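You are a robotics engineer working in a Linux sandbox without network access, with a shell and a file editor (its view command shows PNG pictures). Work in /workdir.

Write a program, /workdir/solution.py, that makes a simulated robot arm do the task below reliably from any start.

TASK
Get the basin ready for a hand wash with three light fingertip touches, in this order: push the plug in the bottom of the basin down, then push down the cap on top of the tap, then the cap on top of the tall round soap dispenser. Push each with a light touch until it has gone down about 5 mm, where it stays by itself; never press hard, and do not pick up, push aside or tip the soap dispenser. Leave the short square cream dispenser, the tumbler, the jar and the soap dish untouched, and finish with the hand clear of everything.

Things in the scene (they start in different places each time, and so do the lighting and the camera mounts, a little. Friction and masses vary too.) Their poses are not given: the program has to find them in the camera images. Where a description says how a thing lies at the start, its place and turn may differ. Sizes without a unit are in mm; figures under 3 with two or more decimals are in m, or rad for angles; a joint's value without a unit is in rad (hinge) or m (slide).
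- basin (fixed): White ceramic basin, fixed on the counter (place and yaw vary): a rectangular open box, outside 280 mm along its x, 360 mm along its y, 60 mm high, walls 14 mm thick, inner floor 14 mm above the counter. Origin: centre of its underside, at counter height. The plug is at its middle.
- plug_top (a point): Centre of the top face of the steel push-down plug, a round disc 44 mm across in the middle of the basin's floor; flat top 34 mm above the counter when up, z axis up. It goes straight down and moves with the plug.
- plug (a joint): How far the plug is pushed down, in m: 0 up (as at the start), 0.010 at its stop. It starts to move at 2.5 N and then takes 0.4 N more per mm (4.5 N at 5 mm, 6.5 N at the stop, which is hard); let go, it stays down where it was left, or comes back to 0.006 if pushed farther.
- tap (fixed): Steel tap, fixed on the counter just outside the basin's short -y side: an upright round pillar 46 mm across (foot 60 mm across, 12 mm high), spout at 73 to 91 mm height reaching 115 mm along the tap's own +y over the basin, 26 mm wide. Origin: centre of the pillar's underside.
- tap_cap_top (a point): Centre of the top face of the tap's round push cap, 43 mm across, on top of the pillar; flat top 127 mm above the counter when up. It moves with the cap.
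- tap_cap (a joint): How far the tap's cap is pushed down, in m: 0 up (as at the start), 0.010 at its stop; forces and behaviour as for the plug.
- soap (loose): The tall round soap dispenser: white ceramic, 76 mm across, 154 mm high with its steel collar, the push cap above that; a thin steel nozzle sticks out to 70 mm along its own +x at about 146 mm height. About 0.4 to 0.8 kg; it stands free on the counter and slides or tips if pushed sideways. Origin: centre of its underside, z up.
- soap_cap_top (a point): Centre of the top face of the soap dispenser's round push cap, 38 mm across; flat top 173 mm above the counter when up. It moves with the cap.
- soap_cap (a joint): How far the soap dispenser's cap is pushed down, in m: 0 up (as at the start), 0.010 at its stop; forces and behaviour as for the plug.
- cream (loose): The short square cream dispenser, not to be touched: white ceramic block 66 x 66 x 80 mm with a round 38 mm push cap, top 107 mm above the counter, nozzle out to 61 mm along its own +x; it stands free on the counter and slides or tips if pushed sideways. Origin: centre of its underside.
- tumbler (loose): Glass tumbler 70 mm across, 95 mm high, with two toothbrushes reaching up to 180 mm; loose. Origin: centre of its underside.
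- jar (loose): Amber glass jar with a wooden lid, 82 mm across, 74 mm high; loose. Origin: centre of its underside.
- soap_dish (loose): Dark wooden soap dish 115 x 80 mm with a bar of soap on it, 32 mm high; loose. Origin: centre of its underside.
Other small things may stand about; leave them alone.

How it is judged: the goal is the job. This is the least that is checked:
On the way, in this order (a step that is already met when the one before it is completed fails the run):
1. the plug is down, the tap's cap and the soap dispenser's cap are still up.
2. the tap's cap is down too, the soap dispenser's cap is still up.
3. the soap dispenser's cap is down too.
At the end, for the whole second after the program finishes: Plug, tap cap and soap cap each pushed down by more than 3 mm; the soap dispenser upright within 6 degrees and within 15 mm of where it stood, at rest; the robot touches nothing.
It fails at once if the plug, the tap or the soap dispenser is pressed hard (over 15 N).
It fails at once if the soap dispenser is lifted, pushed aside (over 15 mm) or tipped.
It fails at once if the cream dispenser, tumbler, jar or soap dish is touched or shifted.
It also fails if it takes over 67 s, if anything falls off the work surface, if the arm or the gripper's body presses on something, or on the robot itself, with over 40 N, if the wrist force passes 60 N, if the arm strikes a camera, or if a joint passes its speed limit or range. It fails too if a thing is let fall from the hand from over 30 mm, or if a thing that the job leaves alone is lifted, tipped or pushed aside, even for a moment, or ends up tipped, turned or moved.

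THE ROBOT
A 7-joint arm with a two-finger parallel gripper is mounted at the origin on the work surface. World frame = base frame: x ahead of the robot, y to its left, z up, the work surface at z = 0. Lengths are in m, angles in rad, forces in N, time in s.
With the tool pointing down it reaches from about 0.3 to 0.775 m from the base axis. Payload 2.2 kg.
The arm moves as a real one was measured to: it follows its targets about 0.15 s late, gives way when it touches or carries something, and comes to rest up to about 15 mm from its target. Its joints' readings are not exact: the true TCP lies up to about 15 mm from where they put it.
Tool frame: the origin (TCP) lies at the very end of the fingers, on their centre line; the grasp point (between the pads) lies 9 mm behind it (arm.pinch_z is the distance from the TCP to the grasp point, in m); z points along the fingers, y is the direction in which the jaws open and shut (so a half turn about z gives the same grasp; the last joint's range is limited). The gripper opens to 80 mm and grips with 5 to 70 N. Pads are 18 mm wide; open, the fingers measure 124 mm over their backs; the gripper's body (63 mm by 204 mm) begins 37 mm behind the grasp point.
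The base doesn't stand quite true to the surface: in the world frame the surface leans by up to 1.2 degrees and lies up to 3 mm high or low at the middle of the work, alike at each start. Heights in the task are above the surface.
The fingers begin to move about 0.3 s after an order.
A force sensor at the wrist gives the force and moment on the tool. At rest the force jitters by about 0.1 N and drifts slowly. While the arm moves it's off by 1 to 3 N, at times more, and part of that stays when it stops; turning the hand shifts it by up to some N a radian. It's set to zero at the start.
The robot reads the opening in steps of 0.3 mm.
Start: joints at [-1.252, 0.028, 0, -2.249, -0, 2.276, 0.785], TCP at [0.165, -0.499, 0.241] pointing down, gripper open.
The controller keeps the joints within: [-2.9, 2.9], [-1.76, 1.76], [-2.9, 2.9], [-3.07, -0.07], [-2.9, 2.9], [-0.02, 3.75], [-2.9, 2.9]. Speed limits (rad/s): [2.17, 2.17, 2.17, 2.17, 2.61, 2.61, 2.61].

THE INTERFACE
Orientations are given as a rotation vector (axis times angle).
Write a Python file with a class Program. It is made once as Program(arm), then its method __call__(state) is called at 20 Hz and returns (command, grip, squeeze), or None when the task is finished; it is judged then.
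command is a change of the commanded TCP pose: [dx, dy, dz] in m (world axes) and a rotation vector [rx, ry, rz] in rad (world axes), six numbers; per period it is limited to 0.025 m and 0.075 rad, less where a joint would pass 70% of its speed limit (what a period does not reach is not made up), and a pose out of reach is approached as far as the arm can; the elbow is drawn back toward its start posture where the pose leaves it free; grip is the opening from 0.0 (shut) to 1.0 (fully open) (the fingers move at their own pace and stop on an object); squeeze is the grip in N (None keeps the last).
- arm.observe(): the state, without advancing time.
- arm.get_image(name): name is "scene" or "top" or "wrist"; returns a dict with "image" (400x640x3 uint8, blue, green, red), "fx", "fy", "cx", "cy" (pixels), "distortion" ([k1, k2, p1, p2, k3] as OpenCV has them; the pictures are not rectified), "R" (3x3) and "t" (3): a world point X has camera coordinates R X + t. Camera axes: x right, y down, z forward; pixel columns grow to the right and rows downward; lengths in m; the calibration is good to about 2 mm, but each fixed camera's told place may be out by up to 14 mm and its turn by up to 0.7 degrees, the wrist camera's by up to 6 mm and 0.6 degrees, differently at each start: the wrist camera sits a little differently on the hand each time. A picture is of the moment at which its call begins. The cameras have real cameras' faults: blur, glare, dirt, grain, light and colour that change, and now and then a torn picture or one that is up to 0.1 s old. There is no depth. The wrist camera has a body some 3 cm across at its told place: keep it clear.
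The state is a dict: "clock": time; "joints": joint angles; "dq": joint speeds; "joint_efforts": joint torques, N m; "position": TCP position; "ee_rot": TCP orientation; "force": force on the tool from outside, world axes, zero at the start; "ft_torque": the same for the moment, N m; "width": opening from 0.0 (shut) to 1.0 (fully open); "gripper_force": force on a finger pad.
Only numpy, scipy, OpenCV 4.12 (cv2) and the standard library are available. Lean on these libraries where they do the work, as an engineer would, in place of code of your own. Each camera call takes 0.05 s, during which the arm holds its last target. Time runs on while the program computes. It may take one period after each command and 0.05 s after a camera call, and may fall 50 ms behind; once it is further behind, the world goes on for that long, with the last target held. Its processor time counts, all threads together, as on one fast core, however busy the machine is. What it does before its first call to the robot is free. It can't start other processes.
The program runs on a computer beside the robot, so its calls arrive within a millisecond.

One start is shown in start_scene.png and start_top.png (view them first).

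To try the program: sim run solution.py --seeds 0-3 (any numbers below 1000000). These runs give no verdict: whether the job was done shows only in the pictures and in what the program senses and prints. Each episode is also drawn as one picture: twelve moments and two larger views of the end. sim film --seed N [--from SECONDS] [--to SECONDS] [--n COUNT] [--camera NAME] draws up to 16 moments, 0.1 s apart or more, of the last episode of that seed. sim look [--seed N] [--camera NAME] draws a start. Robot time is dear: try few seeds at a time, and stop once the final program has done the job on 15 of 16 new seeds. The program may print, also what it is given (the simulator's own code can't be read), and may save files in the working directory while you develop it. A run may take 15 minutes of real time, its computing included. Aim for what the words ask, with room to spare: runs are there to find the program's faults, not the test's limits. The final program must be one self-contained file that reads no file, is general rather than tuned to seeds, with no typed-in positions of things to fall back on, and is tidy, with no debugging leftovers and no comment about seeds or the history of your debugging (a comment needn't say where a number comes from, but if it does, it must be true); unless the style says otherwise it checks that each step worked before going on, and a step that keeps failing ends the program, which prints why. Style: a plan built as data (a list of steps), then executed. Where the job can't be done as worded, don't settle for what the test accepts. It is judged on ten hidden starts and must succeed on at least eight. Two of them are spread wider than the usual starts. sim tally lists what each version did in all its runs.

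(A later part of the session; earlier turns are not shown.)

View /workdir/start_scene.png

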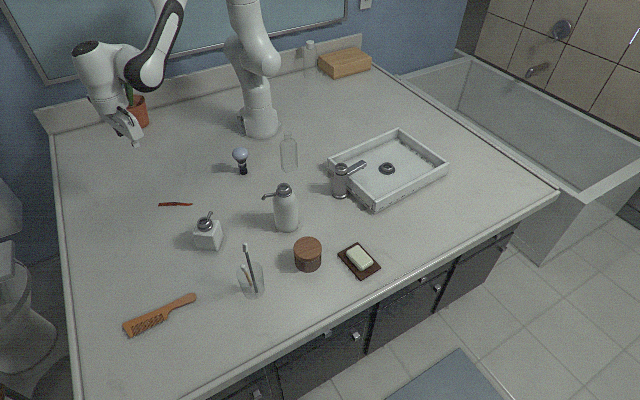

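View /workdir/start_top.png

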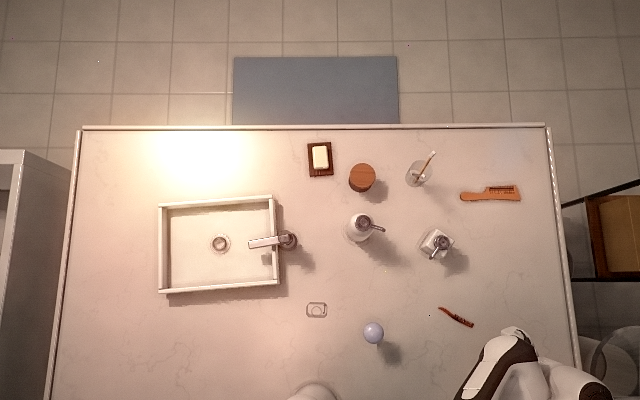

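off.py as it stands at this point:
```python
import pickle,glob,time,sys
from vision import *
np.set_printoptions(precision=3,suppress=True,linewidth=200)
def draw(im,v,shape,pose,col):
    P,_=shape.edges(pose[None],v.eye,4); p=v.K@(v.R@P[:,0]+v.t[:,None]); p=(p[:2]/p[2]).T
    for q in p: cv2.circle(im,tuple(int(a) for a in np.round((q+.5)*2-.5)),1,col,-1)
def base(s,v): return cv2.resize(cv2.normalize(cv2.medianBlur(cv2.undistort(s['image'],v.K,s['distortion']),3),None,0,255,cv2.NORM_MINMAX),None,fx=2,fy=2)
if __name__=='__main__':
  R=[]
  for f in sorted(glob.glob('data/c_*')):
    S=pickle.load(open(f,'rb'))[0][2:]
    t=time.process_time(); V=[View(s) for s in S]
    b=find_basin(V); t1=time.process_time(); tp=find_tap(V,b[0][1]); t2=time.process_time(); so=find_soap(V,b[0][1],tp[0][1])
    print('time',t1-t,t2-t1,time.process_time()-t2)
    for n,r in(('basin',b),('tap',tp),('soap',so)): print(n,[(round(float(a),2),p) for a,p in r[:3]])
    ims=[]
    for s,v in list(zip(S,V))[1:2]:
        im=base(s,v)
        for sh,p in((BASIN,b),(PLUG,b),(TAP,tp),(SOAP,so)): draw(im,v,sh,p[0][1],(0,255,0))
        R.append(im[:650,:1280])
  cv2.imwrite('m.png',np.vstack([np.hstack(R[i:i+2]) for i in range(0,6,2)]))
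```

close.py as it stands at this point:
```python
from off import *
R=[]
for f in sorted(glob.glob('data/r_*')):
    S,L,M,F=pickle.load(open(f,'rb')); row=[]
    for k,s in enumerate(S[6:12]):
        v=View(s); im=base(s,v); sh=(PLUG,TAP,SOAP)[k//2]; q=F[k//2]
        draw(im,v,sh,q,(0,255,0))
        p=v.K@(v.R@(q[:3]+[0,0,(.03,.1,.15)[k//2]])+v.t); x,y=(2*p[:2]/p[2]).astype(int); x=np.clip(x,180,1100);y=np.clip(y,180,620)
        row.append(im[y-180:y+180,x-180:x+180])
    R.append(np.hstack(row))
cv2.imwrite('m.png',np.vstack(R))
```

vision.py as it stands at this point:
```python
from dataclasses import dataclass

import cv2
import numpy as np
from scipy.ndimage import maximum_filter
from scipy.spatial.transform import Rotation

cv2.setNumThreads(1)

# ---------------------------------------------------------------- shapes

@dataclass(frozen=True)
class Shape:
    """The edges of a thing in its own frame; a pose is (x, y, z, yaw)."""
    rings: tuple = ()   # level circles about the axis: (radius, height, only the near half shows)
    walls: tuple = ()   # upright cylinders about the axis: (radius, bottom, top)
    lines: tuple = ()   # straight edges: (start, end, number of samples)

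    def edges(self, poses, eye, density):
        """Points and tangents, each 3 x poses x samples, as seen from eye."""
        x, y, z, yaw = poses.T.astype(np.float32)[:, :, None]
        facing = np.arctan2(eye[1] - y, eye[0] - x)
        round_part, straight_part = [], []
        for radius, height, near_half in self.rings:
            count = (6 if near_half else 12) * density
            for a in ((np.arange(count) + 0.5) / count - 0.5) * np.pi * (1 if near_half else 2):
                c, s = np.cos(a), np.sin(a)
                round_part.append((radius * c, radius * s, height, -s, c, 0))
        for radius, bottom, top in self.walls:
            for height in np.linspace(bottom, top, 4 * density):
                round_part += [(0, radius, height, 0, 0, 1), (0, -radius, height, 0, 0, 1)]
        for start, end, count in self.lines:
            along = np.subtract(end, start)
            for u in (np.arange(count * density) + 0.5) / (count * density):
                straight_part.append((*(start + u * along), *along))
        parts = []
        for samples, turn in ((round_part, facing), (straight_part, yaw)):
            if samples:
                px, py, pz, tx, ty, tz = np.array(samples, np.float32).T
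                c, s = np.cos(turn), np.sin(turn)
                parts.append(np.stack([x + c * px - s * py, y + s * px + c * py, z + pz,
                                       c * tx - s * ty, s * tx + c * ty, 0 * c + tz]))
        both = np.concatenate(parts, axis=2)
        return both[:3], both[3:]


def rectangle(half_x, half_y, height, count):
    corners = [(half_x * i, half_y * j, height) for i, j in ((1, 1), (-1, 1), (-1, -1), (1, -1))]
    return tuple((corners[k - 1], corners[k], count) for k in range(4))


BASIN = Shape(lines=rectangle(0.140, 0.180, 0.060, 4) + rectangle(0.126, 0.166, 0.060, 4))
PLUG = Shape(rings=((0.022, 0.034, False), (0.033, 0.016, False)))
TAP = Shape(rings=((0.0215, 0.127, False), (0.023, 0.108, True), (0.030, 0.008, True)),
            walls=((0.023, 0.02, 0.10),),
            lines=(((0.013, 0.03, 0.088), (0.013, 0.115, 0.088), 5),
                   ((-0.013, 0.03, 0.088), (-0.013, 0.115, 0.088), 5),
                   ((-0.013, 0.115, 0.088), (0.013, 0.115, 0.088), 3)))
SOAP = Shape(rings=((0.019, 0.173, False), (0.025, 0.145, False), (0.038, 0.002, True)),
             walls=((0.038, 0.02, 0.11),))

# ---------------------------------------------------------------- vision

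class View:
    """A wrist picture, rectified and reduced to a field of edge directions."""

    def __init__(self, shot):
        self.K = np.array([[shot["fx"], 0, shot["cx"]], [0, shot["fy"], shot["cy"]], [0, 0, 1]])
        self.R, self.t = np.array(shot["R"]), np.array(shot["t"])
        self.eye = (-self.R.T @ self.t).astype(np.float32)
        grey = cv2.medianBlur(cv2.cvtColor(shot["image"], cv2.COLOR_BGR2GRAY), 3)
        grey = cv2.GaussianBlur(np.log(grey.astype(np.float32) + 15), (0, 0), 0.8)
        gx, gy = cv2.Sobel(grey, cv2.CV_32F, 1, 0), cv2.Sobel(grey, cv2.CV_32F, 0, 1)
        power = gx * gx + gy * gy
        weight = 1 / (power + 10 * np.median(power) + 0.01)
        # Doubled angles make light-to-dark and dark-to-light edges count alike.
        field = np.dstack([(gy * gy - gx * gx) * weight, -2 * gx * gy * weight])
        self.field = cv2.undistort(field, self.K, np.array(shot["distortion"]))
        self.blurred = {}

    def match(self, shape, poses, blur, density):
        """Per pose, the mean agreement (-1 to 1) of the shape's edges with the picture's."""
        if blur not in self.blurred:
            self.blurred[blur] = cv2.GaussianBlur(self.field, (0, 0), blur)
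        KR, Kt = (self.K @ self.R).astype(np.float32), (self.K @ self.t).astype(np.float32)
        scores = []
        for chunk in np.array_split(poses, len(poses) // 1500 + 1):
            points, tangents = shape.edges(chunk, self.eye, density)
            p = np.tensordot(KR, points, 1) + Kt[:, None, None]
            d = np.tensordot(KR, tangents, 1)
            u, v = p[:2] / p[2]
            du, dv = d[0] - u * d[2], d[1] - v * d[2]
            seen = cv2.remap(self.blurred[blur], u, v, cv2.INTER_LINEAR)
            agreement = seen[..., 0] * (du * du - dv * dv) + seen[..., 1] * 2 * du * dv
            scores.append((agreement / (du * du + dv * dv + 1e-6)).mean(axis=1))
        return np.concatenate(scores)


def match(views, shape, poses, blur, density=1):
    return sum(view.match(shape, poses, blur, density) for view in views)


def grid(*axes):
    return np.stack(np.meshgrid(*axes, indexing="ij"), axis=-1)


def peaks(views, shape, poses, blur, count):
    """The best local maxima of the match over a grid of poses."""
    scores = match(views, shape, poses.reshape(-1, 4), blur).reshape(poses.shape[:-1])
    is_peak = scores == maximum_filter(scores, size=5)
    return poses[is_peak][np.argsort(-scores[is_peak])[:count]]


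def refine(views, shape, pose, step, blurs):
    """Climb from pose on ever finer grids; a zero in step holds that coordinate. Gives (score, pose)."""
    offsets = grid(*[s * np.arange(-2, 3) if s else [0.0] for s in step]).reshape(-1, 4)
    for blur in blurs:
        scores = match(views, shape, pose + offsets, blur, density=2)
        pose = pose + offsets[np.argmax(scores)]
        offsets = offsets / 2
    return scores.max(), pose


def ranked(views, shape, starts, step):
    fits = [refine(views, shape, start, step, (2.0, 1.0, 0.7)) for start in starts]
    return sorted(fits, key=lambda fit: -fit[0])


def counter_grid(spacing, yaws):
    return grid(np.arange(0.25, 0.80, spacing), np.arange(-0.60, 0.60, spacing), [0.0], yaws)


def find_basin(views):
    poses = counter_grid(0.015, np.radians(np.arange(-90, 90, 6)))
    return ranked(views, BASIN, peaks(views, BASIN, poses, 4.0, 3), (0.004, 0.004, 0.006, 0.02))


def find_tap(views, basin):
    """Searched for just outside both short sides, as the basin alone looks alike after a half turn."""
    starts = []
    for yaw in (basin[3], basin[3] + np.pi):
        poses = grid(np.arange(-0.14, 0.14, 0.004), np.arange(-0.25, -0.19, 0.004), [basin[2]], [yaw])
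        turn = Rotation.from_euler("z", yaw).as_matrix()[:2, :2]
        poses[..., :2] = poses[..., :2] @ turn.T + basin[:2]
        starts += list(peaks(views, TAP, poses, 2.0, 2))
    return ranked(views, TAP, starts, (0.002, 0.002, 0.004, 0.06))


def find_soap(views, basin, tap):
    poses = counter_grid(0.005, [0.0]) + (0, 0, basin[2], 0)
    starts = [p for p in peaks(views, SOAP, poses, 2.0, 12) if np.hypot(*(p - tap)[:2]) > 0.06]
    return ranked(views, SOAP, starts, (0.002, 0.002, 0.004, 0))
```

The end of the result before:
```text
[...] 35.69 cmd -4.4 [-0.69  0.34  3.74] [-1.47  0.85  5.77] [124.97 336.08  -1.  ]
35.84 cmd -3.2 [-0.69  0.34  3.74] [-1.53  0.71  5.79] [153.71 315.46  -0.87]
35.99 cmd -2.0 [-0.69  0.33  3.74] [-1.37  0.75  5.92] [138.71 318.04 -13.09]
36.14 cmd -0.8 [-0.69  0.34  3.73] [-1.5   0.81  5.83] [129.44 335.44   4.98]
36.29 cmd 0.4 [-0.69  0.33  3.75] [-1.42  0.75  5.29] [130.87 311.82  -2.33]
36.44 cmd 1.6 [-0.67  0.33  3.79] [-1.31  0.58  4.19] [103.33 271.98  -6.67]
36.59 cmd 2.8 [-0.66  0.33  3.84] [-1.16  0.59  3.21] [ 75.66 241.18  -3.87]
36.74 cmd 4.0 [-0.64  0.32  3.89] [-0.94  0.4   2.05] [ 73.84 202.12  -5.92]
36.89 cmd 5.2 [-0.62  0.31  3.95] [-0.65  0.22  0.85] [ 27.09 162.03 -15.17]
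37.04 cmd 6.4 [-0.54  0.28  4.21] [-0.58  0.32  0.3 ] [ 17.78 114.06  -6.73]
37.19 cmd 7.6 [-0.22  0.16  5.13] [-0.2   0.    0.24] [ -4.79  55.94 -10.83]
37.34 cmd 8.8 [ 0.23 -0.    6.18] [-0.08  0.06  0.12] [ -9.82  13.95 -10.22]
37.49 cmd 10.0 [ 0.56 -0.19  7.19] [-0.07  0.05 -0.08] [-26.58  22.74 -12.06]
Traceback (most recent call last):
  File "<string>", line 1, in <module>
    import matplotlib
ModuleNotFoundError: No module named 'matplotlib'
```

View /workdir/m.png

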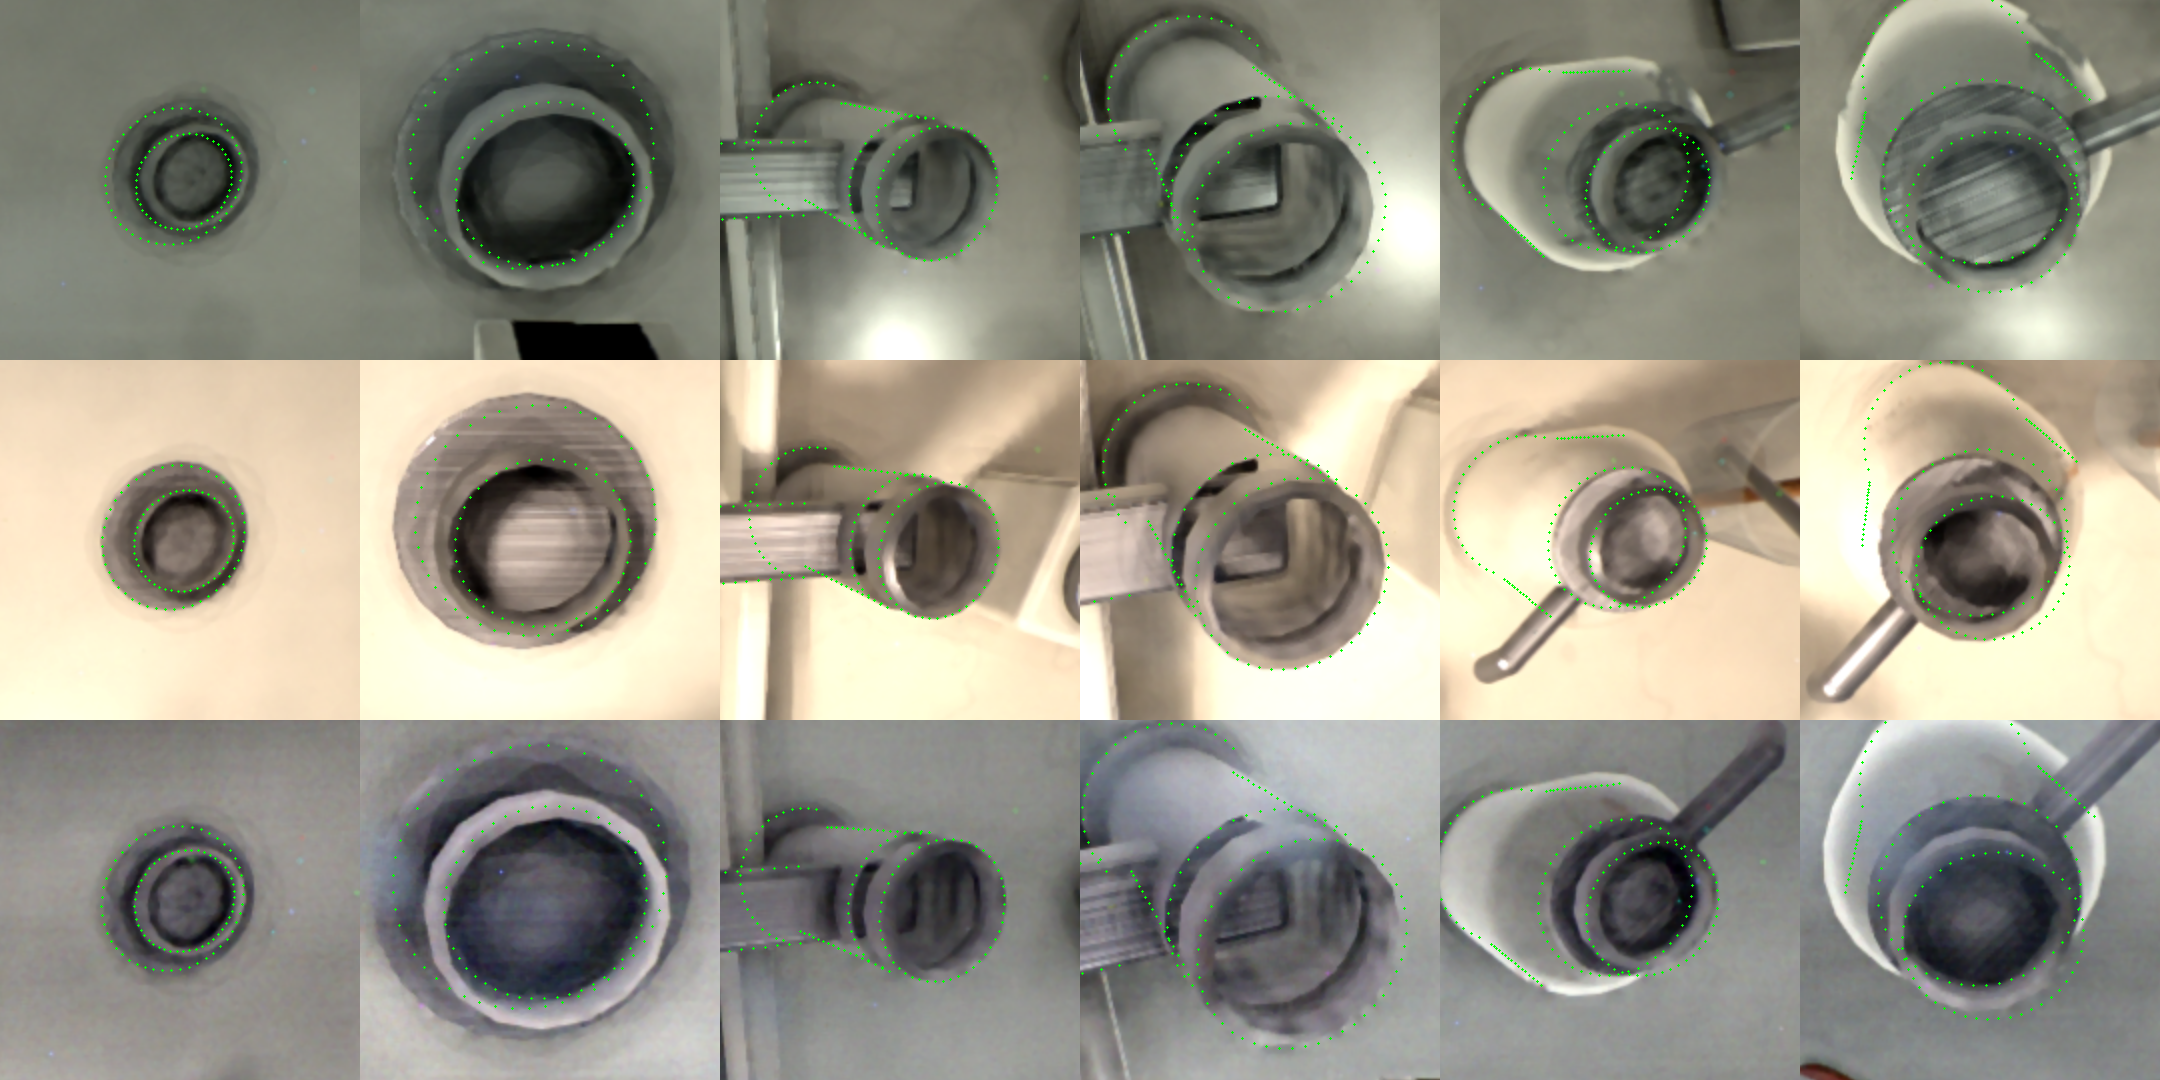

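```bash
cd /workdir; cat > prof.py <<'E'
from off import *
SH=[Shape(rings=((.022,.034,False),(.018,.034,False),(.032,.018,False))),
 Shape(rings=((.0215,.127,False),(.018,.127,False),(.023,.108,True),(.030,.008,True)),walls=TAP.walls,lines=TAP.lines),
 Shape(rings=((.019,.173,False),(.015,.173,False),(.025,.152,False),(.038,.11,False),(.038,.002,True)),walls=SOAP.walls)]
H=[0,0,0];HN=[0,0,0]; rs=np.arange(.01,.045,.0005)
for f in sorted(glob.glob('data/r_*')):
    S,L,M,F=pickle.load(open(f,'rb'))
    for k in range(3):
        V=[View(s) for s in S[6+2*k:8+2*k]]; p=F[k].copy(); p[2]=0
        st=peaks(V,SH[k],p+grid(*[np.arange(-.02,.021,.002)]*2,np.arange(-.03,.031,.003),[0.]),2.,6)
        r=ranked(V,SH[k],st,(.001,.001,.0015,.02 if k==1 else 0))
        a,b,top=M[k]; zc=[L[i]['position'][2] for i in range(a,b) if L[i]['force'][2]-L[a]['force'][2]>1][0]
        print(k,'contact',round(zc-(.034,.127,.173)[k],4),[(round(float(a),2),q) for a,q in r[:3]])
        q=r[0][1]; zs=np.arange(.18,-.005,-.002)
        for near,HH in((False,H),(True,HN)):
            HH[k]=HH[k]+np.array([[match(V,Shape(rings=((rr,z,near),)),q[None],.7,3)[0] for rr in rs] for z in zs])/6
im=np.hstack([cv2.resize(np.clip(h*255,0,255).astype(np.uint8),None,fx=4,fy=8,interpolation=0) for h in H+HN])
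cv2.imwrite('m.png',cv2.applyColorMap(im,cv2.COLORMAP_JET))
for h in H+HN:
    m=(h==maximum_filter(h,5))&(h>.35); print([(round(float(rs[j]),4),round(float(zs[i]),3),round(float(h[i,j]),2)) for i,j in zip(*np.nonzero(m))])
E
python3 prof.py
```

```text
0 contact -0.001 [(1.39, array([ 0.507,  0.13 , -0.012, -0.269])), (0.11, array([ 0.504,  0.101,  0.03 , -0.269])), (0.1, array([ 0.494,  0.101,  0.025, -0.269]))]
1 contact 0.0105 [(0.86, array([ 0.422, -0.069, -0.005, -0.319])), (0.33, array([ 0.443, -0.066, -0.035, -0.304])), (0.12, array([ 0.409, -0.091,  0.008, -0.399]))]
2 contact 0.0056 [(0.92, array([ 0.407, -0.243, -0.003,  0.   ])), (0.26, array([ 0.419, -0.228, -0.033,  0.   ])), (0.21, array([ 0.393, -0.258,  0.015,  0.   ]))]
0 contact 0.0036 [(1.32, array([ 0.578,  0.139, -0.008, -0.349])), (1.29, array([ 0.581,  0.137, -0.018, -0.349])), (0.11, array([ 0.598,  0.121,  0.028, -0.349]))]
1 contact 0.0108 [(1.18, array([ 0.52 , -0.061,  0.007, -0.294])), (0.28, array([ 0.54 , -0.056, -0.032, -0.319])), (0.22, array([ 0.539, -0.058, -0.035, -0.309]))]
2 contact 0.0061 [(0.88, array([ 0.604, -0.303,  0.002,  0.   ])), (0.17, array([ 0.604, -0.324,  0.025,  0.   ])), (0.15, array([ 0.582, -0.323,  0.028,  0.   ]))]
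0 contact 0.0027 [(1.26, array([ 0.533,  0.238,  0.004, -0.005])), (1.24, array([ 0.537,  0.239, -0.003, -0.005])), (1.2, array([ 0.538,  0.234, -0.012, -0.005]))]
1 contact 0.0111 [(0.76, array([ 0.559,  0.021, -0.004, -0.03 ])), (0.17, array([ 0.581,  0.035, -0.025, -0.02 ])), (0.17, array([ 0.559,  0.011,  0.031, -0.095]))]
2 contact 0.0072 [(0.95, array([ 0.425, -0.462,  0.   ,  0.   ])), (0.2, array([ 0.408, -0.479,  0.01 ,  0.   ])), (0.2, array([ 0.442, -0.455, -0.033,  0.   ]))]
[(0.013, 0.036, 0.57), (0.018, 0.034, 0.67), (0.0265, 0.034, 0.58), (0.0215, 0.028, 0.73), (0.025, 0.02, 0.66), (0.032, 0.018, 0.6), (0.036, 0.01, 0.52), (0.03, 0.006, 0.54)]
[(0.0185, 0.13, 0.53), (0.0215, 0.126, 0.55)]
[(0.0115, 0.18, 0.46), (0.0155, 0.172, 0.6), (0.019, 0.172, 0.6), (0.011, 0.17, 0.38), (0.017, 0.168, 0.6), (0.024, 0.162, 0.53), (0.0355, 0.132, 0.46)]
[(0.0255, 0.066, 0.39), (0.0265, 0.034, 0.6), (0.0125, 0.032, 0.61), (0.017, 0.03, 0.63), (0.0215, 0.028, 0.7), (0.025, 0.022, 0.63), (0.032, 0.018, 0.52), (0.0115, 0.014, 0.49), (0.0225, 0.01, 0.6), (0.0175, 0.008, 0.59), (0.03, 0.002, 0.45)]
[(0.0205, 0.134, 0.58), (0.021, 0.124, 0.46), (0.022, 0.118, 0.45), (0.0225, 0.108, 0.39), (0.0235, 0.028, 0.38)]
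[(0.011, 0.178, 0.37), (0.0155, 0.174, 0.57), (0.019, 0.172, 0.58), (0.011, 0.17, 0.39), (0.0165, 0.164, 0.62), (0.024, 0.162, 0.5), (0.021, 0.154, 0.44), (0.017, 0.142, 0.41), (0.0365, 0.136, 0.43), (0.034, 0.124, 0.47), (0.038, 0.042, 0.57), (0.037, 0.032, 0.57)]
```

```bash
cd /workdir; python3 - <<'E'
s=open('vision.py').read()
s=s.replace("weight = 1 / (power + 10 * np.median(power) + 0.01)","weight = 1 / (cv2.dilate(power, np.ones((5, 5))) + 10 * np.median(power) + 0.01)")
open('vision.py','w').write(s)
E
cat > prof2.py <<'E'
from off import *
from scipy.optimize import minimize
D=[]
for f in sorted(glob.glob('data/r_*')):
    S,L,M,F=pickle.load(open(f,'rb')); row=[]
    for k in range(3):
        a,b,top=M[k]; zc=[L[i]['position'][2] for i in range(a,b) if L[i]['force'][2]-L[a]['force'][2]>1][0]
        row.append(([View(s) for s in S[6+2*k:8+2*k]],F[k],zc-(.034,.131,.173)[k],S[6+2*k:8+2*k]))
    D.append(row)
# rectify each close view onto horizontal planes for inspection
R=[]
for row in D:
  o=[]
  for k,z in ((0,.034),(0,.018),(2,.173),(2,.154)):
    V,q,zc,S=row[k]
    for v,s in zip(V,S):
        g=grid(np.arange(-.045,.045,.00033),np.arange(-.045,.045,.00033),[z+zc])[:,:,0]+[q[0],q[1],0]
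        p=(g@v.R.T+v.t)@v.K.T
        im=cv2.remap(cv2.undistort(s['image'],v.K,s['distortion']),(p[...,0]/p[...,2]).astype('f4'),(p[...,1]/p[...,2]).astype('f4'),cv2.INTER_CUBIC)
        im=cv2.normalize(im,None,0,255,cv2.NORM_MINMAX); im[::30,::30]=(0,255,0); im[1::30,::30]=(0,255,0); o.append(im)
  R.append(np.hstack(o))
cv2.imwrite('m.png',np.vstack(R))
E
python3 prof2.py; python3 prof.py > p.txt; cat p.txt; python3 prof2.py
```

View /workdir/m.png

```text
0 contact -0.001 [(0.68, array([ 0.506,  0.13 , -0.011, -0.269])), (0.05, array([ 0.51 ,  0.101,  0.031, -0.269])), (0.05, array([ 0.504,  0.103,  0.032, -0.269]))]
1 contact 0.0105 [(0.45, array([ 0.422, -0.069, -0.003, -0.314])), (0.19, array([ 0.443, -0.066, -0.035, -0.334])), (0.16, array([ 0.434, -0.063, -0.025, -0.394]))]
2 contact 0.0056 [(0.49, array([ 0.405, -0.243, -0.007,  0.   ])), (0.17, array([ 0.426, -0.228, -0.035,  0.   ])), (0.17, array([ 0.418, -0.228, -0.033,  0.   ]))]
0 contact 0.0036 [(0.66, array([ 0.579,  0.139, -0.01 , -0.349])), (0.65, array([ 0.581,  0.137, -0.018, -0.349])), (0.07, array([ 0.598,  0.12 ,  0.027, -0.349]))]
1 contact 0.0108 [(0.61, array([ 0.52 , -0.061,  0.007, -0.299])), (0.17, array([ 0.54 , -0.057, -0.031, -0.319])), (0.12, array([ 0.517, -0.046, -0.027, -0.314]))]
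2 contact 0.0061 [(0.44, array([ 0.604, -0.303,  0.002,  0.   ])), (0.1, array([ 0.622, -0.291, -0.016,  0.   ])), (0.09, array([ 0.582, -0.324,  0.028,  0.   ]))]
0 contact 0.0027 [(0.7, array([ 0.534,  0.237,  0.002, -0.005])), (0.66, array([ 0.532,  0.242,  0.007, -0.005])), (0.65, array([ 0.538,  0.234, -0.014, -0.005]))]
1 contact 0.0111 [(0.44, array([ 0.56 ,  0.021, -0.004, -0.02 ])), (0.44, array([ 0.56 ,  0.023,  0.01 , -0.035])), (0.14, array([ 0.58 ,  0.034, -0.026, -0.03 ]))]
2 contact 0.0072 [(0.5, array([ 0.424, -0.464, -0.001,  0.   ])), (0.15, array([ 0.442, -0.455, -0.033,  0.   ])), (0.13, array([ 0.442, -0.449, -0.035,  0.   ]))]
[(0.021, 0.026, 0.36)]
[]
[]
[(0.022, 0.032, 0.37), (0.026, 0.028, 0.35)]
[]
[]
```

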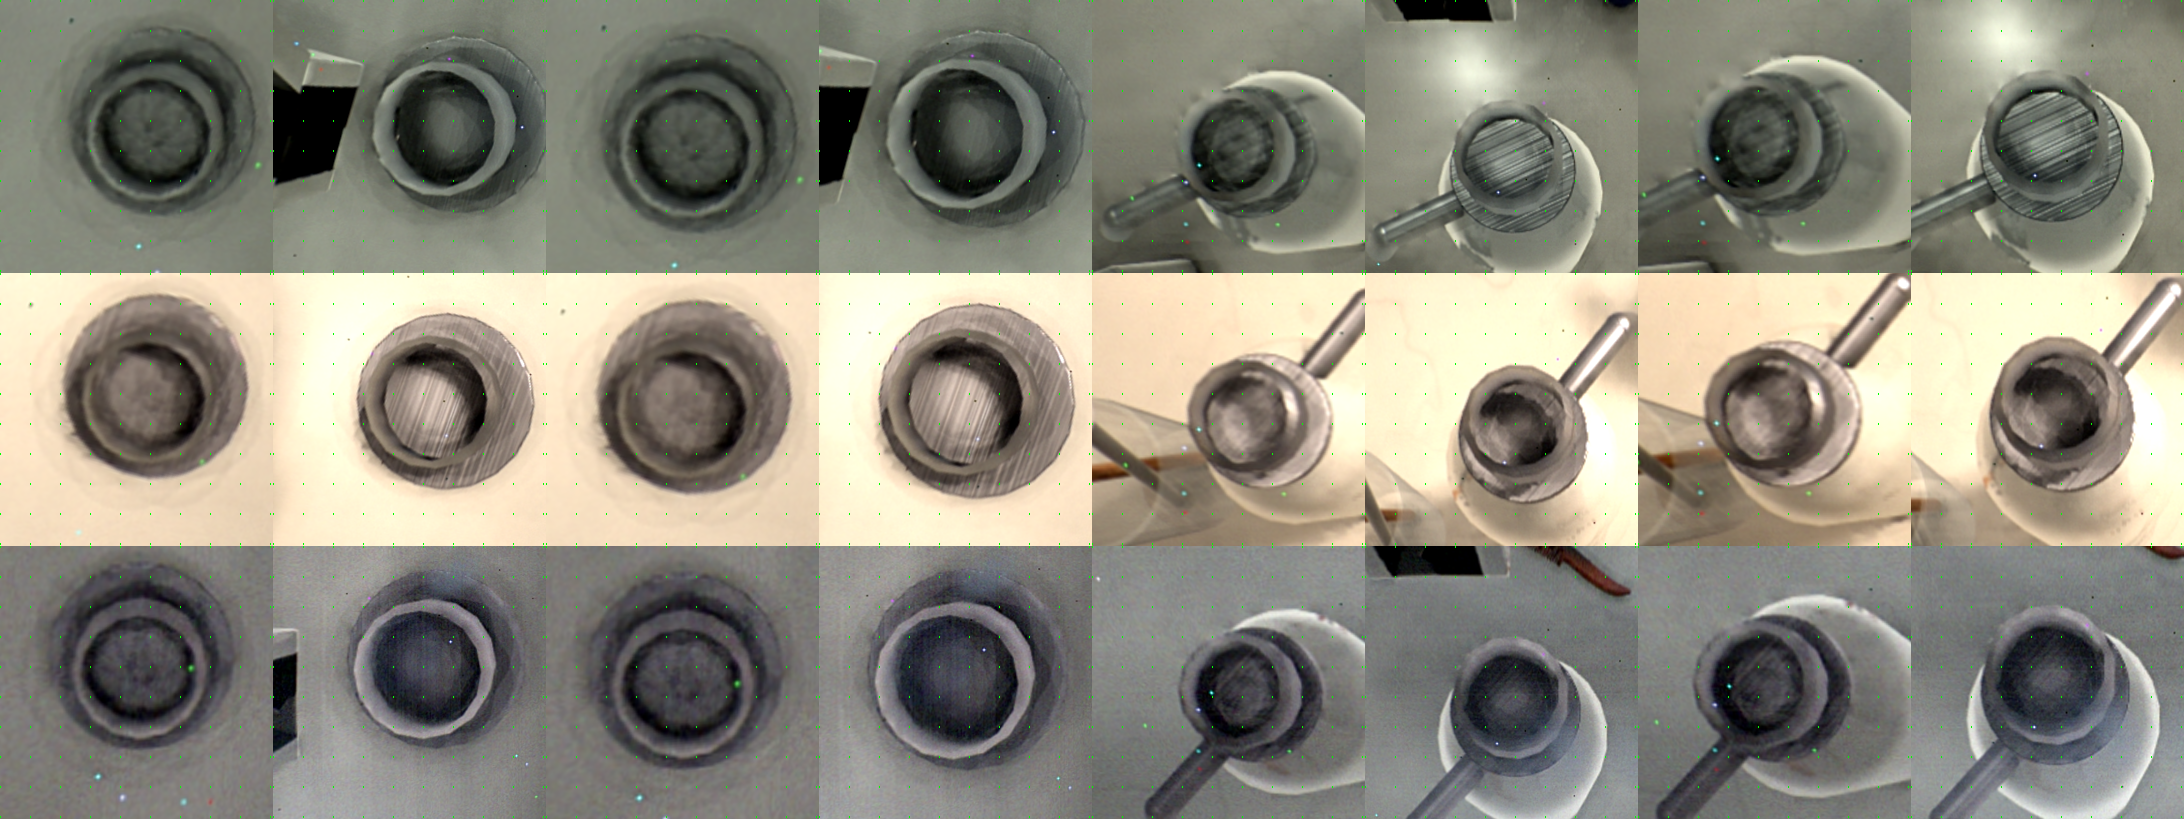

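```bash
cd /workdir; cat > prof3.py <<'E'
from off import *
SH=[Shape(rings=((.0222,.030,False),(.018,.034,False),(.032,.018,False))),
 Shape(rings=((.0215,.125,False),(.018,.127,False),(.023,.108,True),(.030,.008,True)),walls=TAP.walls,lines=TAP.lines),
 Shape(rings=((.019,.170,False),(.0155,.173,False),(.024,.154,False),(.038,.115,True),(.038,.002,True)),walls=SOAP.walls)]
def fit(v,sh,p,h):
    out=[]
    ray=p[:3]+[0,0,h]-v.eye; ray=np.r_[ray/ray[2],0]
    poses=p+grid(np.arange(-.024,.025,.002),np.arange(-.024,.025,.002),[0.],[0.])
    for z in np.arange(-.024,.025,.004):
        st=peaks([v],sh,poses+ray*(z-p[2]),2.,1)
        out.append(refine([v],sh,st[0],(.0007,.0007,0,.015 if sh.lines else 0),(1.2,1.)))
    return out
for f in sorted(glob.glob('data/r_*')):
    S,L,M,F=pickle.load(open(f,'rb'))
    for k in range(3):
        a,b,top=M[k]; zc=[L[i]['position'][2] for i in range(a,b) if L[i]['force'][2]-L[a]['force'][2]>1][0]
        for s in S[6+2*k:8+2*k]:
            o=fit(View(s),SH[k],F[k],(.034,.127,.173)[k]); b=max(o,key=lambda x:x[0])
            print(k,round(zc-(.034,.131,.173)[k],4),b[1],np.round([x[0]*100 for x in o]).astype(int))
E
python3 prof3.py
```

```text
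0 -0.001 [ 0.503  0.131  0.004 -0.269] [35 36 36 37 38 40 41 42 42 36 36 36 37]
0 -0.001 [ 0.503  0.135  0.    -0.269] [28 30 28 30 30 31 34 33 29 26 25 25 22]
1 0.0065 [ 0.422 -0.07  -0.008 -0.322] [20 21 23 25 27 26 25 26 24 21 19 17 16]
1 0.0065 [ 0.414 -0.066 -0.02  -0.337] [24 25 24 24 23 22 22 22 20 21 18 17 13]
2 0.0056 [ 0.405 -0.253 -0.02   0.   ] [35 36 36 34 31 28 28 27 25 23 19 19 19]
2 0.0056 [ 0.405 -0.244 -0.016  0.   ] [23 25 28 27 26 24 25 24 22 19 19 19 17]
0 0.0036 [ 0.577  0.143  0.004 -0.349] [30 31 32 32 32 34 37 37 35 32 28 28 29]
0 0.0036 [ 0.579  0.146  0.004 -0.349] [30 29 31 33 32 32 32 41 38 29 28 25 23]
1 0.0068 [ 0.52  -0.062  0.008 -0.309] [24 25 25 24 25 28 29 31 33 29 27 23 19]
1 0.0068 [ 0.52  -0.061  0.008 -0.302] [26 26 27 25 25 26 24 28 30 25 22 22 18]
2 0.0061 [ 0.601 -0.307 -0.012  0.   ] [23 23 22 23 23 22 22 22 22 22 21 20 19]
2 0.0061 [ 0.605 -0.302  0.008  0.   ] [22 24 25 24 25 24 24 26 26 23 22 17 17]
0 0.0027 [ 0.532  0.237  0.008 -0.005] [35 36 36 35 36 38 40 41 42 41 38 34 33]
0 0.0027 [ 0.532  0.242  0.008 -0.005] [27 28 27 27 27 30 31 30 33 26 25 25 21]
1 0.0071 [ 0.559  0.021  0.008 -0.035] [23 23 23 23 24 24 24 24 25 25 22 17 15]
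1 0.0071 [ 0.562  0.024  0.004 -0.027] [20 20 19 20 20 19 22 23 20 17 15 15 13]
2 0.0072 [ 0.423 -0.47  -0.012  0.   ] [33 34 36 36 35 33 32 32 30 28 27 24 21]
2 0.0072 [ 0.422 -0.461 -0.004  0.   ] [21 22 23 26 27 28 26 24 25 23 21 21 18]
```

```bash
cd /workdir; cat > solution.py <<'E'
"""Ready the basin with three light touches: the plug, the tap's cap, the soap dispenser's cap.

The things are found by matching their known edges to wrist-camera pictures. Each button is
then checked and aimed at from close by, and pushed with the shut fingers by feel.
PLAN lists the steps; Program executes them. Units are m, rad, N and s.
"""
from collections import deque
from dataclasses import dataclass
from typing import Callable, Optional

import cv2
import numpy as np
from scipy.ndimage import maximum_filter
from scipy.spatial.transform import Rotation

PERIOD = 0.05
UP = np.array([0.0, 0.0, 1.0])
HAND_DOWN = Rotation.from_euler("x", np.pi)
SQUEEZE = 20.0

# Free motion
SPEED, TURN_SPEED = 0.35, 0.9
TRAVEL_HEIGHT = 0.25        # the toothbrushes, the tallest things, reach 0.18
ARRIVAL_TOLERANCE = 0.03
BUMP_FORCE = 12.0

# Looking
SURVEY_X, SURVEY_YS, SURVEY_Z = 0.42, (-0.40, -0.20, 0.0, 0.22), 0.49
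SURVEY_HAND = Rotation.from_euler("y", -0.3) * HAND_DOWN    # the camera looks straight down
SIDE_VIEW = np.array([-0.03, 0.07, 0.13])                   # TCP from the button, in the hand's heading
AIM_HEIGHT = 0.09           # TCP over the button for the aiming picture
HEIGHT_DOUBT = 0.04         # a fit this far off the counter's height counts for clearly less
MIN_SURVEY_MATCH, MIN_CLOSE_MATCH = 0.1, 0.1

# Pushing
STANDOFF = 0.030            # the slow approach covers this much above and below the button's height
AIM_TOLERANCE = 0.003
APPROACH_SPEED, PUSH_SPEED, RELEASE_SPEED = 0.010, 0.005, 0.020
TOUCH_FORCE = 1.5           # a button starts to move at 2.5 N
PUSH_TRAVEL, PUSH_FORCE = 0.005, 4.0    # stop when both are reached; the arm's lag adds a little
MAX_TRAVEL, MAX_FORCE = 0.009, 6.5
MIN_DEPTH = 0.004


class StepFailed(Exception):
    """A step's own check says that it did not work."""


# ---------------------------------------------------------------- things

@dataclass(frozen=True)
class Shape:
    """The edges of a thing in its own frame. A pose is (x, y, z, yaw)."""
    rings: tuple = ()   # level circles about the axis: (radius, height, only the near half shows)
    walls: tuple = ()   # upright cylinders about the axis: (radius, bottom, top)
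    lines: tuple = ()   # straight edges: (start, end, number of samples)

    def edges(self, poses, eye, density):
        """Points and tangents, each 3 x poses x samples, as seen from eye."""
        x, y, z, yaw = poses.T.astype(np.float32)[:, :, None]
        facing = np.arctan2(eye[1] - y, eye[0] - x)
        round_part, straight_part = [], []
        for radius, height, near_half in self.rings:
            count, arc = (6 * density, np.pi) if near_half else (12 * density, 2 * np.pi)
            for angle in ((np.arange(count) + 0.5) / count - 0.5) * arc:
                c, s = np.cos(angle), np.sin(angle)
                round_part.append((radius * c, radius * s, height, -s, c, 0))
        for radius, bottom, top in self.walls:
            for height in np.linspace(bottom, top, 4 * density):
                round_part += [(0, radius, height, 0, 0, 1), (0, -radius, height, 0, 0, 1)]
        for start, end, count in self.lines:
            along = np.subtract(end, start)
            for u in (np.arange(count * density) + 0.5) / (count * density):
                straight_part.append((*(start + u * along), *along))
        parts = []
        for samples, turn in ((round_part, facing), (straight_part, yaw)):
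            if samples:
                px, py, pz, tx, ty, tz = np.array(samples, np.float32).T
                c, s = np.cos(turn), np.sin(turn)
                parts.append(np.broadcast_arrays(x + c * px - s * py, y + s * px + c * py, z + pz,
                                                 c * tx - s * ty, s * tx + c * ty, tz))
        both = np.concatenate(parts, axis=2)
        return both[:3], both[3:]


def rectangle(half_x, half_y, height):
    corners = [(half_x * i, half_y * j, height) for i, j in ((1, 1), (-1, 1), (-1, -1), (1, -1))]
    return tuple((corners[k - 1], corners[k], 4) for k in range(4))


@dataclass(frozen=True)
class Button:
    name: str
    shape: Shape
    height: float       # of its top above the counter
    turn: float = 0.0   # the hand's heading from the thing's yaw
    lean: float = 0.0   # the hand's lean toward the thing's +y


BASIN = Shape(lines=rectangle(0.140, 0.180, 0.060) + rectangle(0.126, 0.166, 0.060))

# The gripper's long side lies across the basin, clear of the spout.
PLUG = Button("plug", height=0.034, turn=np.pi / 2, shape=Shape(
    rings=((0.018, 0.034, False), (0.022, 0.030, False), (0.032, 0.018, False))))

# Leaning over the basin lifts the gripper's outer end above anything that stands beside the tap.
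TAP = Button("tap's cap", height=0.127, lean=np.radians(20), shape=Shape(
    rings=((0.018, 0.127, False), (0.0215, 0.125, False), (0.023, 0.108, True), (0.030, 0.008, True)),
    walls=((0.023, 0.02, 0.10),),
    lines=(((0.013, 0.03, 0.088), (0.013, 0.115, 0.088), 5),
           ((-0.013, 0.03, 0.088), (-0.013, 0.115, 0.088), 5),
           ((-0.013, 0.115, 0.088), (0.013, 0.115, 0.088), 3))))

SOAP = Button("soap dispenser's cap", height=0.173, shape=Shape(
    rings=((0.0155, 0.173, False), (0.019, 0.170, False), (0.024, 0.154, False),
           (0.038, 0.115, False), (0.038, 0.002, True)),
    walls=((0.038, 0.02, 0.11),)))

FINGER_EDGE = 0.010     # from the TCP to the edge with which a leaning hand touches


# ---------------------------------------------------------------- vision

class View:
    """A picture, rectified and reduced to a field of edge directions."""

    def __init__(self, shot):
        self.K = np.array([[shot["fx"], 0, shot["cx"]], [0, shot["fy"], shot["cy"]], [0, 0, 1]])
        self.R, self.t = np.array(shot["R"]), np.array(shot["t"])
        self.eye = (-self.R.T @ self.t).astype(np.float32)
        grey = cv2.medianBlur(cv2.cvtColor(shot["image"], cv2.COLOR_BGR2GRAY), 3)
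        grey = cv2.GaussianBlur(np.log(grey.astype(np.float32) + 15), (0, 0), 0.8)
        gx, gy = cv2.Sobel(grey, cv2.CV_32F, 1, 0), cv2.Sobel(grey, cv2.CV_32F, 0, 1)
        power = gx * gx + gy * gy
        # Every edge well above the grain counts alike, whichever of its sides is the lighter.
        weight = 1 / (cv2.dilate(power, np.ones((3, 3))) + 10 * np.median(power) + 0.005)
        field = np.dstack([(gy * gy - gx * gx) * weight, -2 * gx * gy * weight])
        self.field = cv2.undistort(field, self.K, np.array(shot["distortion"]))
        self.blurred = {}

    def match(self, shape, poses, blur, density):
        """Per pose, the mean agreement (-1 to 1) of the shape's edges with the picture's."""
        if blur not in self.blurred:
            self.blurred[blur] = cv2.GaussianBlur(self.field, (0, 0), blur)
        KR, Kt = (self.K @ self.R).astype(np.float32), (self.K @ self.t).astype(np.float32)
        scores = []
        for chunk in np.array_split(poses, len(poses) // 1500 + 1):
            points, tangents = shape.edges(chunk, self.eye, density)
            p = np.einsum("ij,jkl->ikl", KR, points) + Kt[:, None, None]
            d = np.einsum("ij,jkl->ikl", KR, tangents)
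            u, v = p[:2] / p[2]
            du, dv = d[0] - u * d[2], d[1] - v * d[2]
            seen = cv2.remap(self.blurred[blur], u, v, cv2.INTER_LINEAR)
            agreement = seen[..., 0] * (du * du - dv * dv) + seen[..., 1] * 2 * du * dv
            scores.append((agreement / (du * du + dv * dv + 1e-6)).mean(axis=1))
        return np.concatenate(scores)


def match(views, shape, poses, blur, density=1):
    """Per pose, the mean match in the better half of the views: no thing shows in all of them."""
    scores = np.sort([view.match(shape, poses, blur, density) for view in views], axis=0)
    return scores[-max(2, len(views) // 2):].mean(axis=0) * np.exp(-0.5 * (poses[:, 2] / HEIGHT_DOUBT) ** 2)


def grid(xs, ys, zs=0.0, yaws=0.0):
    return np.stack(np.meshgrid(xs, ys, zs, yaws, indexing="ij"), axis=-1)


def span(half_width, spacing):
    return np.arange(-half_width, half_width + spacing / 2, spacing)


def search(views, shape, poses, blur, count, step):
    """Refine the best peaks of the match over a grid of poses. Gives (score, pose), best first.

    step is the refinement's first spacing in x, y, z and yaw; a zero holds that coordinate.
    """
    scores = match(views, shape, poses.reshape(-1, 4), blur).reshape(poses.shape[:-1])
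    is_peak = scores == maximum_filter(scores, size=5)
    fits = []
    for pose in poses[is_peak][np.argsort(-scores[is_peak])[:count]]:
        offsets = grid(*[span(2 * s, s) if s else 0.0 for s in step]).reshape(-1, 4)
        for fine_blur in (2.0, 1.0, 0.7):
            fine = match(views, shape, pose + offsets, fine_blur, density=2)
            pose = pose + offsets[np.argmax(fine)]
            offsets = offsets / 2
        fits.append((fine.max(), pose))
    return sorted(fits, key=lambda fit: -fit[0])


def plausible(fits, name):
    """The poses of up to three fits that come near the best one, best first."""
    best = max((score for score, _ in fits), default=0.0)
    if best < MIN_SURVEY_MATCH:
        raise StepFailed(f"no {name} in sight (match {best:.2f})")
    fits = sorted(fits, key=lambda fit: -fit[0])
    return deque(pose for score, pose in fits[:3] if score > 0.65 * best)


def find_buttons(views):
    """For each button, the poses at which its thing may stand."""
    def counter(spacing, yaws=0.0):
        return grid(np.arange(0.25, 0.80, spacing), span(0.60, spacing), yaws=yaws)

    half_turn = np.radians(np.arange(-90, 90, 6))
    basin = plausible(search(views, BASIN, counter(0.015, half_turn), 4.0, 3,
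                             (0.004, 0.004, 0.006, 0.02)), "basin")[0]
    middle = grid(span(0.036, 0.003), span(0.036, 0.003)) + basin * (1, 1, 0, 1)
    plugs = plausible(search(views, PLUG.shape, middle, 2.0, 2, (0.002, 0.002, 0.004, 0)), "plug")

    # The basin looks the same after a half turn, so the tap is sought at both short sides.
    fits = []
    for yaw in (basin[3], basin[3] + np.pi):
        poses = grid(span(0.14, 0.004), span(0.032, 0.004) - 0.215, yaws=yaw + span(0.1, 0.1))
        turn = Rotation.from_euler("z", yaw).as_matrix()[:2, :2]
        poses[..., :2] = poses[..., :2] @ turn.T + plugs[0][:2]
        fits += search(views, TAP.shape, poses, 2.0, 2, (0.002, 0.002, 0.004, 0.03))
    taps = plausible(fits, "tap")
    for plug in plugs:
        plug[3] = taps[0][3]

    fits = search(views, SOAP.shape, counter(0.005), 2.0, 12, (0.002, 0.002, 0.004, 0))
    fits = [(score, pose) for score, pose in fits
            if min(np.hypot(*(pose - other)[:2]) for other in (plugs[0], taps[0])) > 0.06]
    return {PLUG: plugs, TAP: taps, SOAP: plausible(fits, "soap dispenser")}


def fit_close(side, above, shape, guess):
    """Gives the match and the pose. Both views prove the height; the one from above aims."""
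    turn_step = 0.02 if shape.lines else 0
    nearby = grid(span(0.03, 0.003), span(0.03, 0.003), span(0.018, 0.006)) + guess * (1, 1, 0, 1)
    score, pose = search([side, above], shape, nearby, 3.0, 3, (0.0015, 0.0015, 0.003, turn_step))[0]
    nearby = grid(span(0.006, 0.002), span(0.006, 0.002)) + pose
    return score, search([above], shape, nearby, 2.0, 1, (0.001, 0.001, 0.003, 0))[0][1]


# ---------------------------------------------------------------- the robot

class Robot:
    """Motions and steps. Each is a generator that yields one command per period."""

    def __init__(self, arm):
        self.arm = arm
        self.state = None
        self.camera_in_hand = None
        self.candidates = {}
        self.poses = {}
        self.depths = {}
        self.side = 1

    @property
    def position(self):
        return np.array(self.state["position"])

    @property
    def rotation(self):
        return Rotation.from_rotvec(self.state["ee_rot"])

    @property
    def force(self):
        return np.array(self.state["force"])

    def wait(self, seconds):
        for _ in range(round(seconds / PERIOD)):
            yield np.zeros(6)

    def creep(self, speed):
        yield np.r_[speed * PERIOD * UP, 0, 0, 0]

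    def move(self, position, rotation, settle=0.35, guarded=True):
        """A smooth straight move that gives up on a bump or when it does not arrive."""
        change = np.r_[position - self.position, (rotation * self.rotation.inv()).as_rotvec()]
        duration = 0.3 + max(np.linalg.norm(change[:3]) / SPEED, np.linalg.norm(change[3:]) / TURN_SPEED)
        u = np.linspace(0, 1, int(duration / PERIOD) + 2)
        start_force = self.force
        for share in np.diff(u * u * (3 - 2 * u)):
            if guarded and np.linalg.norm(self.force - start_force) > BUMP_FORCE:
                raise StepFailed("the hand bumped into something")
            yield change * share
        yield from self.wait(settle)
        miss = np.linalg.norm(position - self.position)
        if guarded and miss > ARRIVAL_TOLERANCE:
            raise StepFailed(f"the hand stopped {1000 * miss:.0f} mm from its goal")

    def rise(self):
        """Straight up to the travel height."""
        if self.position[2] < TRAVEL_HEIGHT - 0.01:
            yield from self.move(np.r_[self.position[:2], TRAVEL_HEIGHT], self.rotation,
                                 settle=0.25, guarded=False)

    def look_from(self, position, rotation):
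        yield from self.move(position, rotation)
        view = View(self.arm.get_image("wrist"))
        self.camera_in_hand = self.rotation.inv().apply(view.eye - self.position)
        return view

    @staticmethod
    def frame(button, pose):
        """The button's top, the hand's heading and the hand's orientation for pushing it."""
        heading = Rotation.from_euler("z", pose[3] + button.turn)
        hand = heading * Rotation.from_euler("x", -button.lean) * HAND_DOWN
        return np.r_[pose[:2], button.height], heading, hand

    def survey(self):
        """Find the three things from high above the counter."""
        ys = sorted(SURVEY_YS, key=lambda y: abs(y - self.position[1]))
        views = []
        for y in ys:
            views.append((yield from self.look_from(np.array([SURVEY_X, y, SURVEY_Z]), SURVEY_HAND)))
        self.candidates = find_buttons(views)
        yield from self.wait(PERIOD)

    def inspect(self, button):
        """Check from close by that the button is where it is thought to be, and aim at it."""
        guess = self.candidates[button][0]
        top, heading, hand = self.frame(button, guess)
        beside = top + heading.apply(SIDE_VIEW * (1, self.side, 1))
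        side = yield from self.look_from(np.r_[beside[:2], max(beside[2], TRAVEL_HEIGHT)], hand)
        camera_offset = hand.apply(self.camera_in_hand) * (1, 1, 0)
        above = yield from self.look_from(top - camera_offset + AIM_HEIGHT * UP, hand)
        score, pose = fit_close(side, above, button.shape, guess)
        yield from self.wait(PERIOD)
        if score < MIN_CLOSE_MATCH:
            self.candidates[button].rotate(-1)
            self.side = -self.side
            raise StepFailed(f"what stands here does not look like it (match {score:.2f})")
        self.poses[button] = pose

    def approach(self, button):
        """Bring the fingertips to rest a little above the button."""
        top, heading, hand = self.frame(button, self.poses[button])
        if button.lean:
            top -= heading.apply([0, FINGER_EDGE, 0])
        yield from self.move(top + AIM_HEIGHT * UP, hand, settle=0.2)
        for _ in range(4):
            yield from self.move(top + STANDOFF * UP, hand, settle=0.4)
            miss = np.linalg.norm((top - self.position)[:2])
            if miss < AIM_TOLERANCE:
                return
        if miss > 2 * AIM_TOLERANCE:
            raise StepFailed(f"the fingertips stay {1000 * miss:.0f} mm off its centre")

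    def push(self, button):
        """Feel for the button, push it down, and feel on letting go how far down it stays."""
        readings = []
        for command in self.wait(0.2):
            yield command
            readings.append(self.force[2])
        zero = np.mean(readings)

        touch_height, load, travel = self.position[2], 0.0, 0.0
        deadline = self.state["clock"] + 2 * STANDOFF / APPROACH_SPEED + MAX_TRAVEL / PUSH_SPEED
        while (travel < PUSH_TRAVEL or load < PUSH_FORCE) and travel < MAX_TRAVEL and load < MAX_FORCE:
            if self.position[2] < button.height - STANDOFF or self.state["clock"] > deadline:
                raise StepFailed("the fingertips did not meet it")
            yield from self.creep(-APPROACH_SPEED if load < TOUCH_FORCE else -PUSH_SPEED)
            load = self.force[2] - zero
            if load < TOUCH_FORCE:
                touch_height = self.position[2]
            travel = touch_height - self.position[2]
        yield from self.wait(0.25)
        load = self.force[2] - zero

        for _ in range(round(1.5 / PERIOD)):
            release_height = self.position[2]
            yield from self.creep(RELEASE_SPEED)
            if self.force[2] - zero < TOUCH_FORCE:
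                break
        else:
            raise StepFailed("the force did not fall on letting go")
        depth = self.depths[button] = self.depths.get(button, 0.0) + touch_height - release_height
        report = f"{1000 * depth:.1f} mm down with {load:.1f} N"
        if depth < MIN_DEPTH or load < PUSH_FORCE - 0.5:
            raise StepFailed(f"it did not give as a button does: {report}")
        print(f"{button.name}: {report}")

    def withdraw(self):
        """Lift the hand clear of everything."""
        yield from self.rise()
        if self.position[2] < TRAVEL_HEIGHT - ARRIVAL_TOLERANCE:
            raise StepFailed("the hand did not rise clear")


# ---------------------------------------------------------------- the plan

@dataclass(frozen=True)
class Step:
    action: Callable
    button: Optional[Button] = None
    tries: int = 2
    back: int = 0       # after a failure, resume this many steps earlier

    def __str__(self):
        return self.action.__name__ + (f" the {self.button.name}" if self.button else "")

    def run(self, robot):
        return self.action(robot, self.button) if self.button else self.action(robot)


def touch(button):
    return [Step(Robot.inspect, button, tries=4),
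            Step(Robot.approach, button, back=1),
            Step(Robot.push, button, tries=3, back=2),
            Step(Robot.withdraw)]


PLAN = [Step(Robot.survey), *touch(PLUG), *touch(TAP), *touch(SOAP)]


def execute(plan, robot):
    """Run the steps in order. After a failure the hand rises; a step out of tries ends the run."""
    failures = [0] * len(plan)
    index = 0
    while index < len(plan):
        step = plan[index]
        try:
            yield from step.run(robot)
            index += 1
        except StepFailed as reason:
            failures[index] += 1
            print(f"{step} failed: {reason}")
            yield from robot.rise()
            if failures[index] >= step.tries:
                print(f"giving up: '{step}' failed {step.tries} times")
                return
            index -= step.back
    print("done")


class Program:
    def __init__(self, arm):
        cv2.setNumThreads(1)
        self.robot = Robot(arm)
        self.commands = execute(PLAN, self.robot)

    def __call__(self, state):
        self.robot.state = state
        command = next(self.commands, None)
        return None if command is None else (command, 0.0, SQUEEZE)
E
cat > hook.py <<'E'

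import pickle,time
np.set_printoptions(precision=4,suppress=True,linewidth=200)
_P=Program; _fc=fit_close; _fb=find_buttons; FITS=[]; WRONG=False
def fit_close(side,above,shape,guess):
    r=_fc(side,above,shape,guess); print('  close %.2f'%r[0],r[1],r[1]-guess); FITS.append(([b.shape for b in (PLUG,TAP,SOAP)].index(shape),len(SHOTS)-2,guess,r)); return r
def find_buttons(views):
    c=_fb(views); print('  cands',[len(v) for v in c.values()])
    if WRONG:
        f=search(views,SOAP.shape,grid(np.arange(.3,.62,.005),np.arange(-.5,0,.005),-.066),2.,12,(.002,.002,0,0))
        f=[p for s,p in f if min(np.hypot(*(p-c[b][0])[:2]) for b in c)>.08]
        c[SOAP].appendleft(f[0]*(1,1,0,1))
    return c
SHOTS=[]
class _Arm:
    def __init__(s,a): s.a=a
    def __getattr__(s,k): return getattr(s.a,k)
    def get_image(s,n):
        im=s.a.get_image(n); SHOTS.append(dict(im,name=n)); return im
class Program(_P):
    def __init__(s,arm):
        s.log=[]; _P.__init__(s,_Arm(arm))
    def __call__(s,st):
        r=_P.__call__(s,st); s.log.append(dict(st,cmd=None if r is None else r[0]))
        if r is None:
            fn='data/s_%d.pkl'%time.time_ns(); print(fn)
            pickle.dump((SHOTS,s.log,FITS),open(fn,'wb'))
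        return r
E
cat > surv.py <<'E'
import pickle,glob,time,sys,solution as S,numpy as np
np.set_printoptions(precision=3,suppress=True,linewidth=200)
_p=S.plausible
def pl(f,n):
    g=sorted(f,key=lambda x:-x[0]); print('  %s %.2f/%.2f'%(n[:4],g[0][0],g[1][0] if len(g)>1 else 0),g[0][1][:3],end=''); return _p(f,n)
S.plausible=pl
for f in sorted(glob.glob('data/*.pkl')):
    sh=[s for s in pickle.load(open(f,'rb'))[0] if s['name']=='wrist'][:4]
    t=time.process_time(); S.find_buttons([S.View(s) for s in sh]); print(' t%.1f'%(time.process_time()-t))
E
python3 surv.py
```

```text
  basi 0.40/0.23 [ 0.504  0.172 -0.009]  plug 0.44/0.09 [ 0.526  0.211 -0.003]  tap 0.33/0.14 [ 0.55  -0.004  0.004]  soap 0.33/0.18 [ 0.557 -0.339  0.006] t2.5
  basi 0.42/0.16 [0.516 0.336 0.003]  plug 0.44/0.03 [ 0.523  0.328 -0.001]  tap 0.36/0.14 [0.645 0.148 0.   ]  soap 0.30/0.19 [ 0.33  -0.289 -0.003] t2.5
  basi 0.35/0.19 [ 0.525  0.232 -0.017]  plug 0.44/0.06 [0.528 0.233 0.002]  tap 0.33/0.11 [0.555 0.016 0.008]  soap 0.29/0.18 [ 0.418 -0.468 -0.004] t2.4
  basi 0.39/0.19 [ 0.577  0.115 -0.01 ]  plug 0.50/0.04 [0.568 0.143 0.005]  tap 0.37/0.14 [ 0.513 -0.064  0.004]  soap 0.36/0.20 [ 0.598 -0.302  0.005] t2.2
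  basi 0.33/0.21 [ 0.479  0.151 -0.015]  plug 0.47/0.05 [ 0.496  0.128 -0.006]  tap 0.32/0.14 [ 0.42  -0.077  0.002]  soap 0.38/0.18 [ 0.404 -0.245  0.   ] t2.2
  basi 0.30/0.23 [ 0.664  0.203 -0.002]  plug 0.47/0.06 [0.662 0.233 0.001]  tap 0.35/0.14 [0.645 0.017 0.002]  soap 0.38/0.20 [ 0.413 -0.118  0.007] t2.4
  basi 0.38/0.20 [ 0.494  0.128 -0.006]  plug 0.47/0.04 [ 0.495  0.128 -0.004]  tap 0.33/0.11 [ 0.419 -0.076  0.002]  soap 0.35/0.17 [ 0.401 -0.249 -0.007] t2.0
  basi 0.37/0.20 [ 0.578  0.098 -0.009]  plug 0.43/0.05 [0.568 0.141 0.007]  tap 0.36/0.13 [ 0.513 -0.064  0.001]  soap 0.35/0.20 [ 0.598 -0.303  0.005] t1.9
  basi 0.33/0.19 [ 0.51   0.218 -0.021]  plug 0.42/0.05 [0.527 0.234 0.   ]  tap 0.28/0.10 [0.554 0.017 0.006]  soap 0.36/0.17 [ 0.416 -0.465 -0.003] t2.4
```

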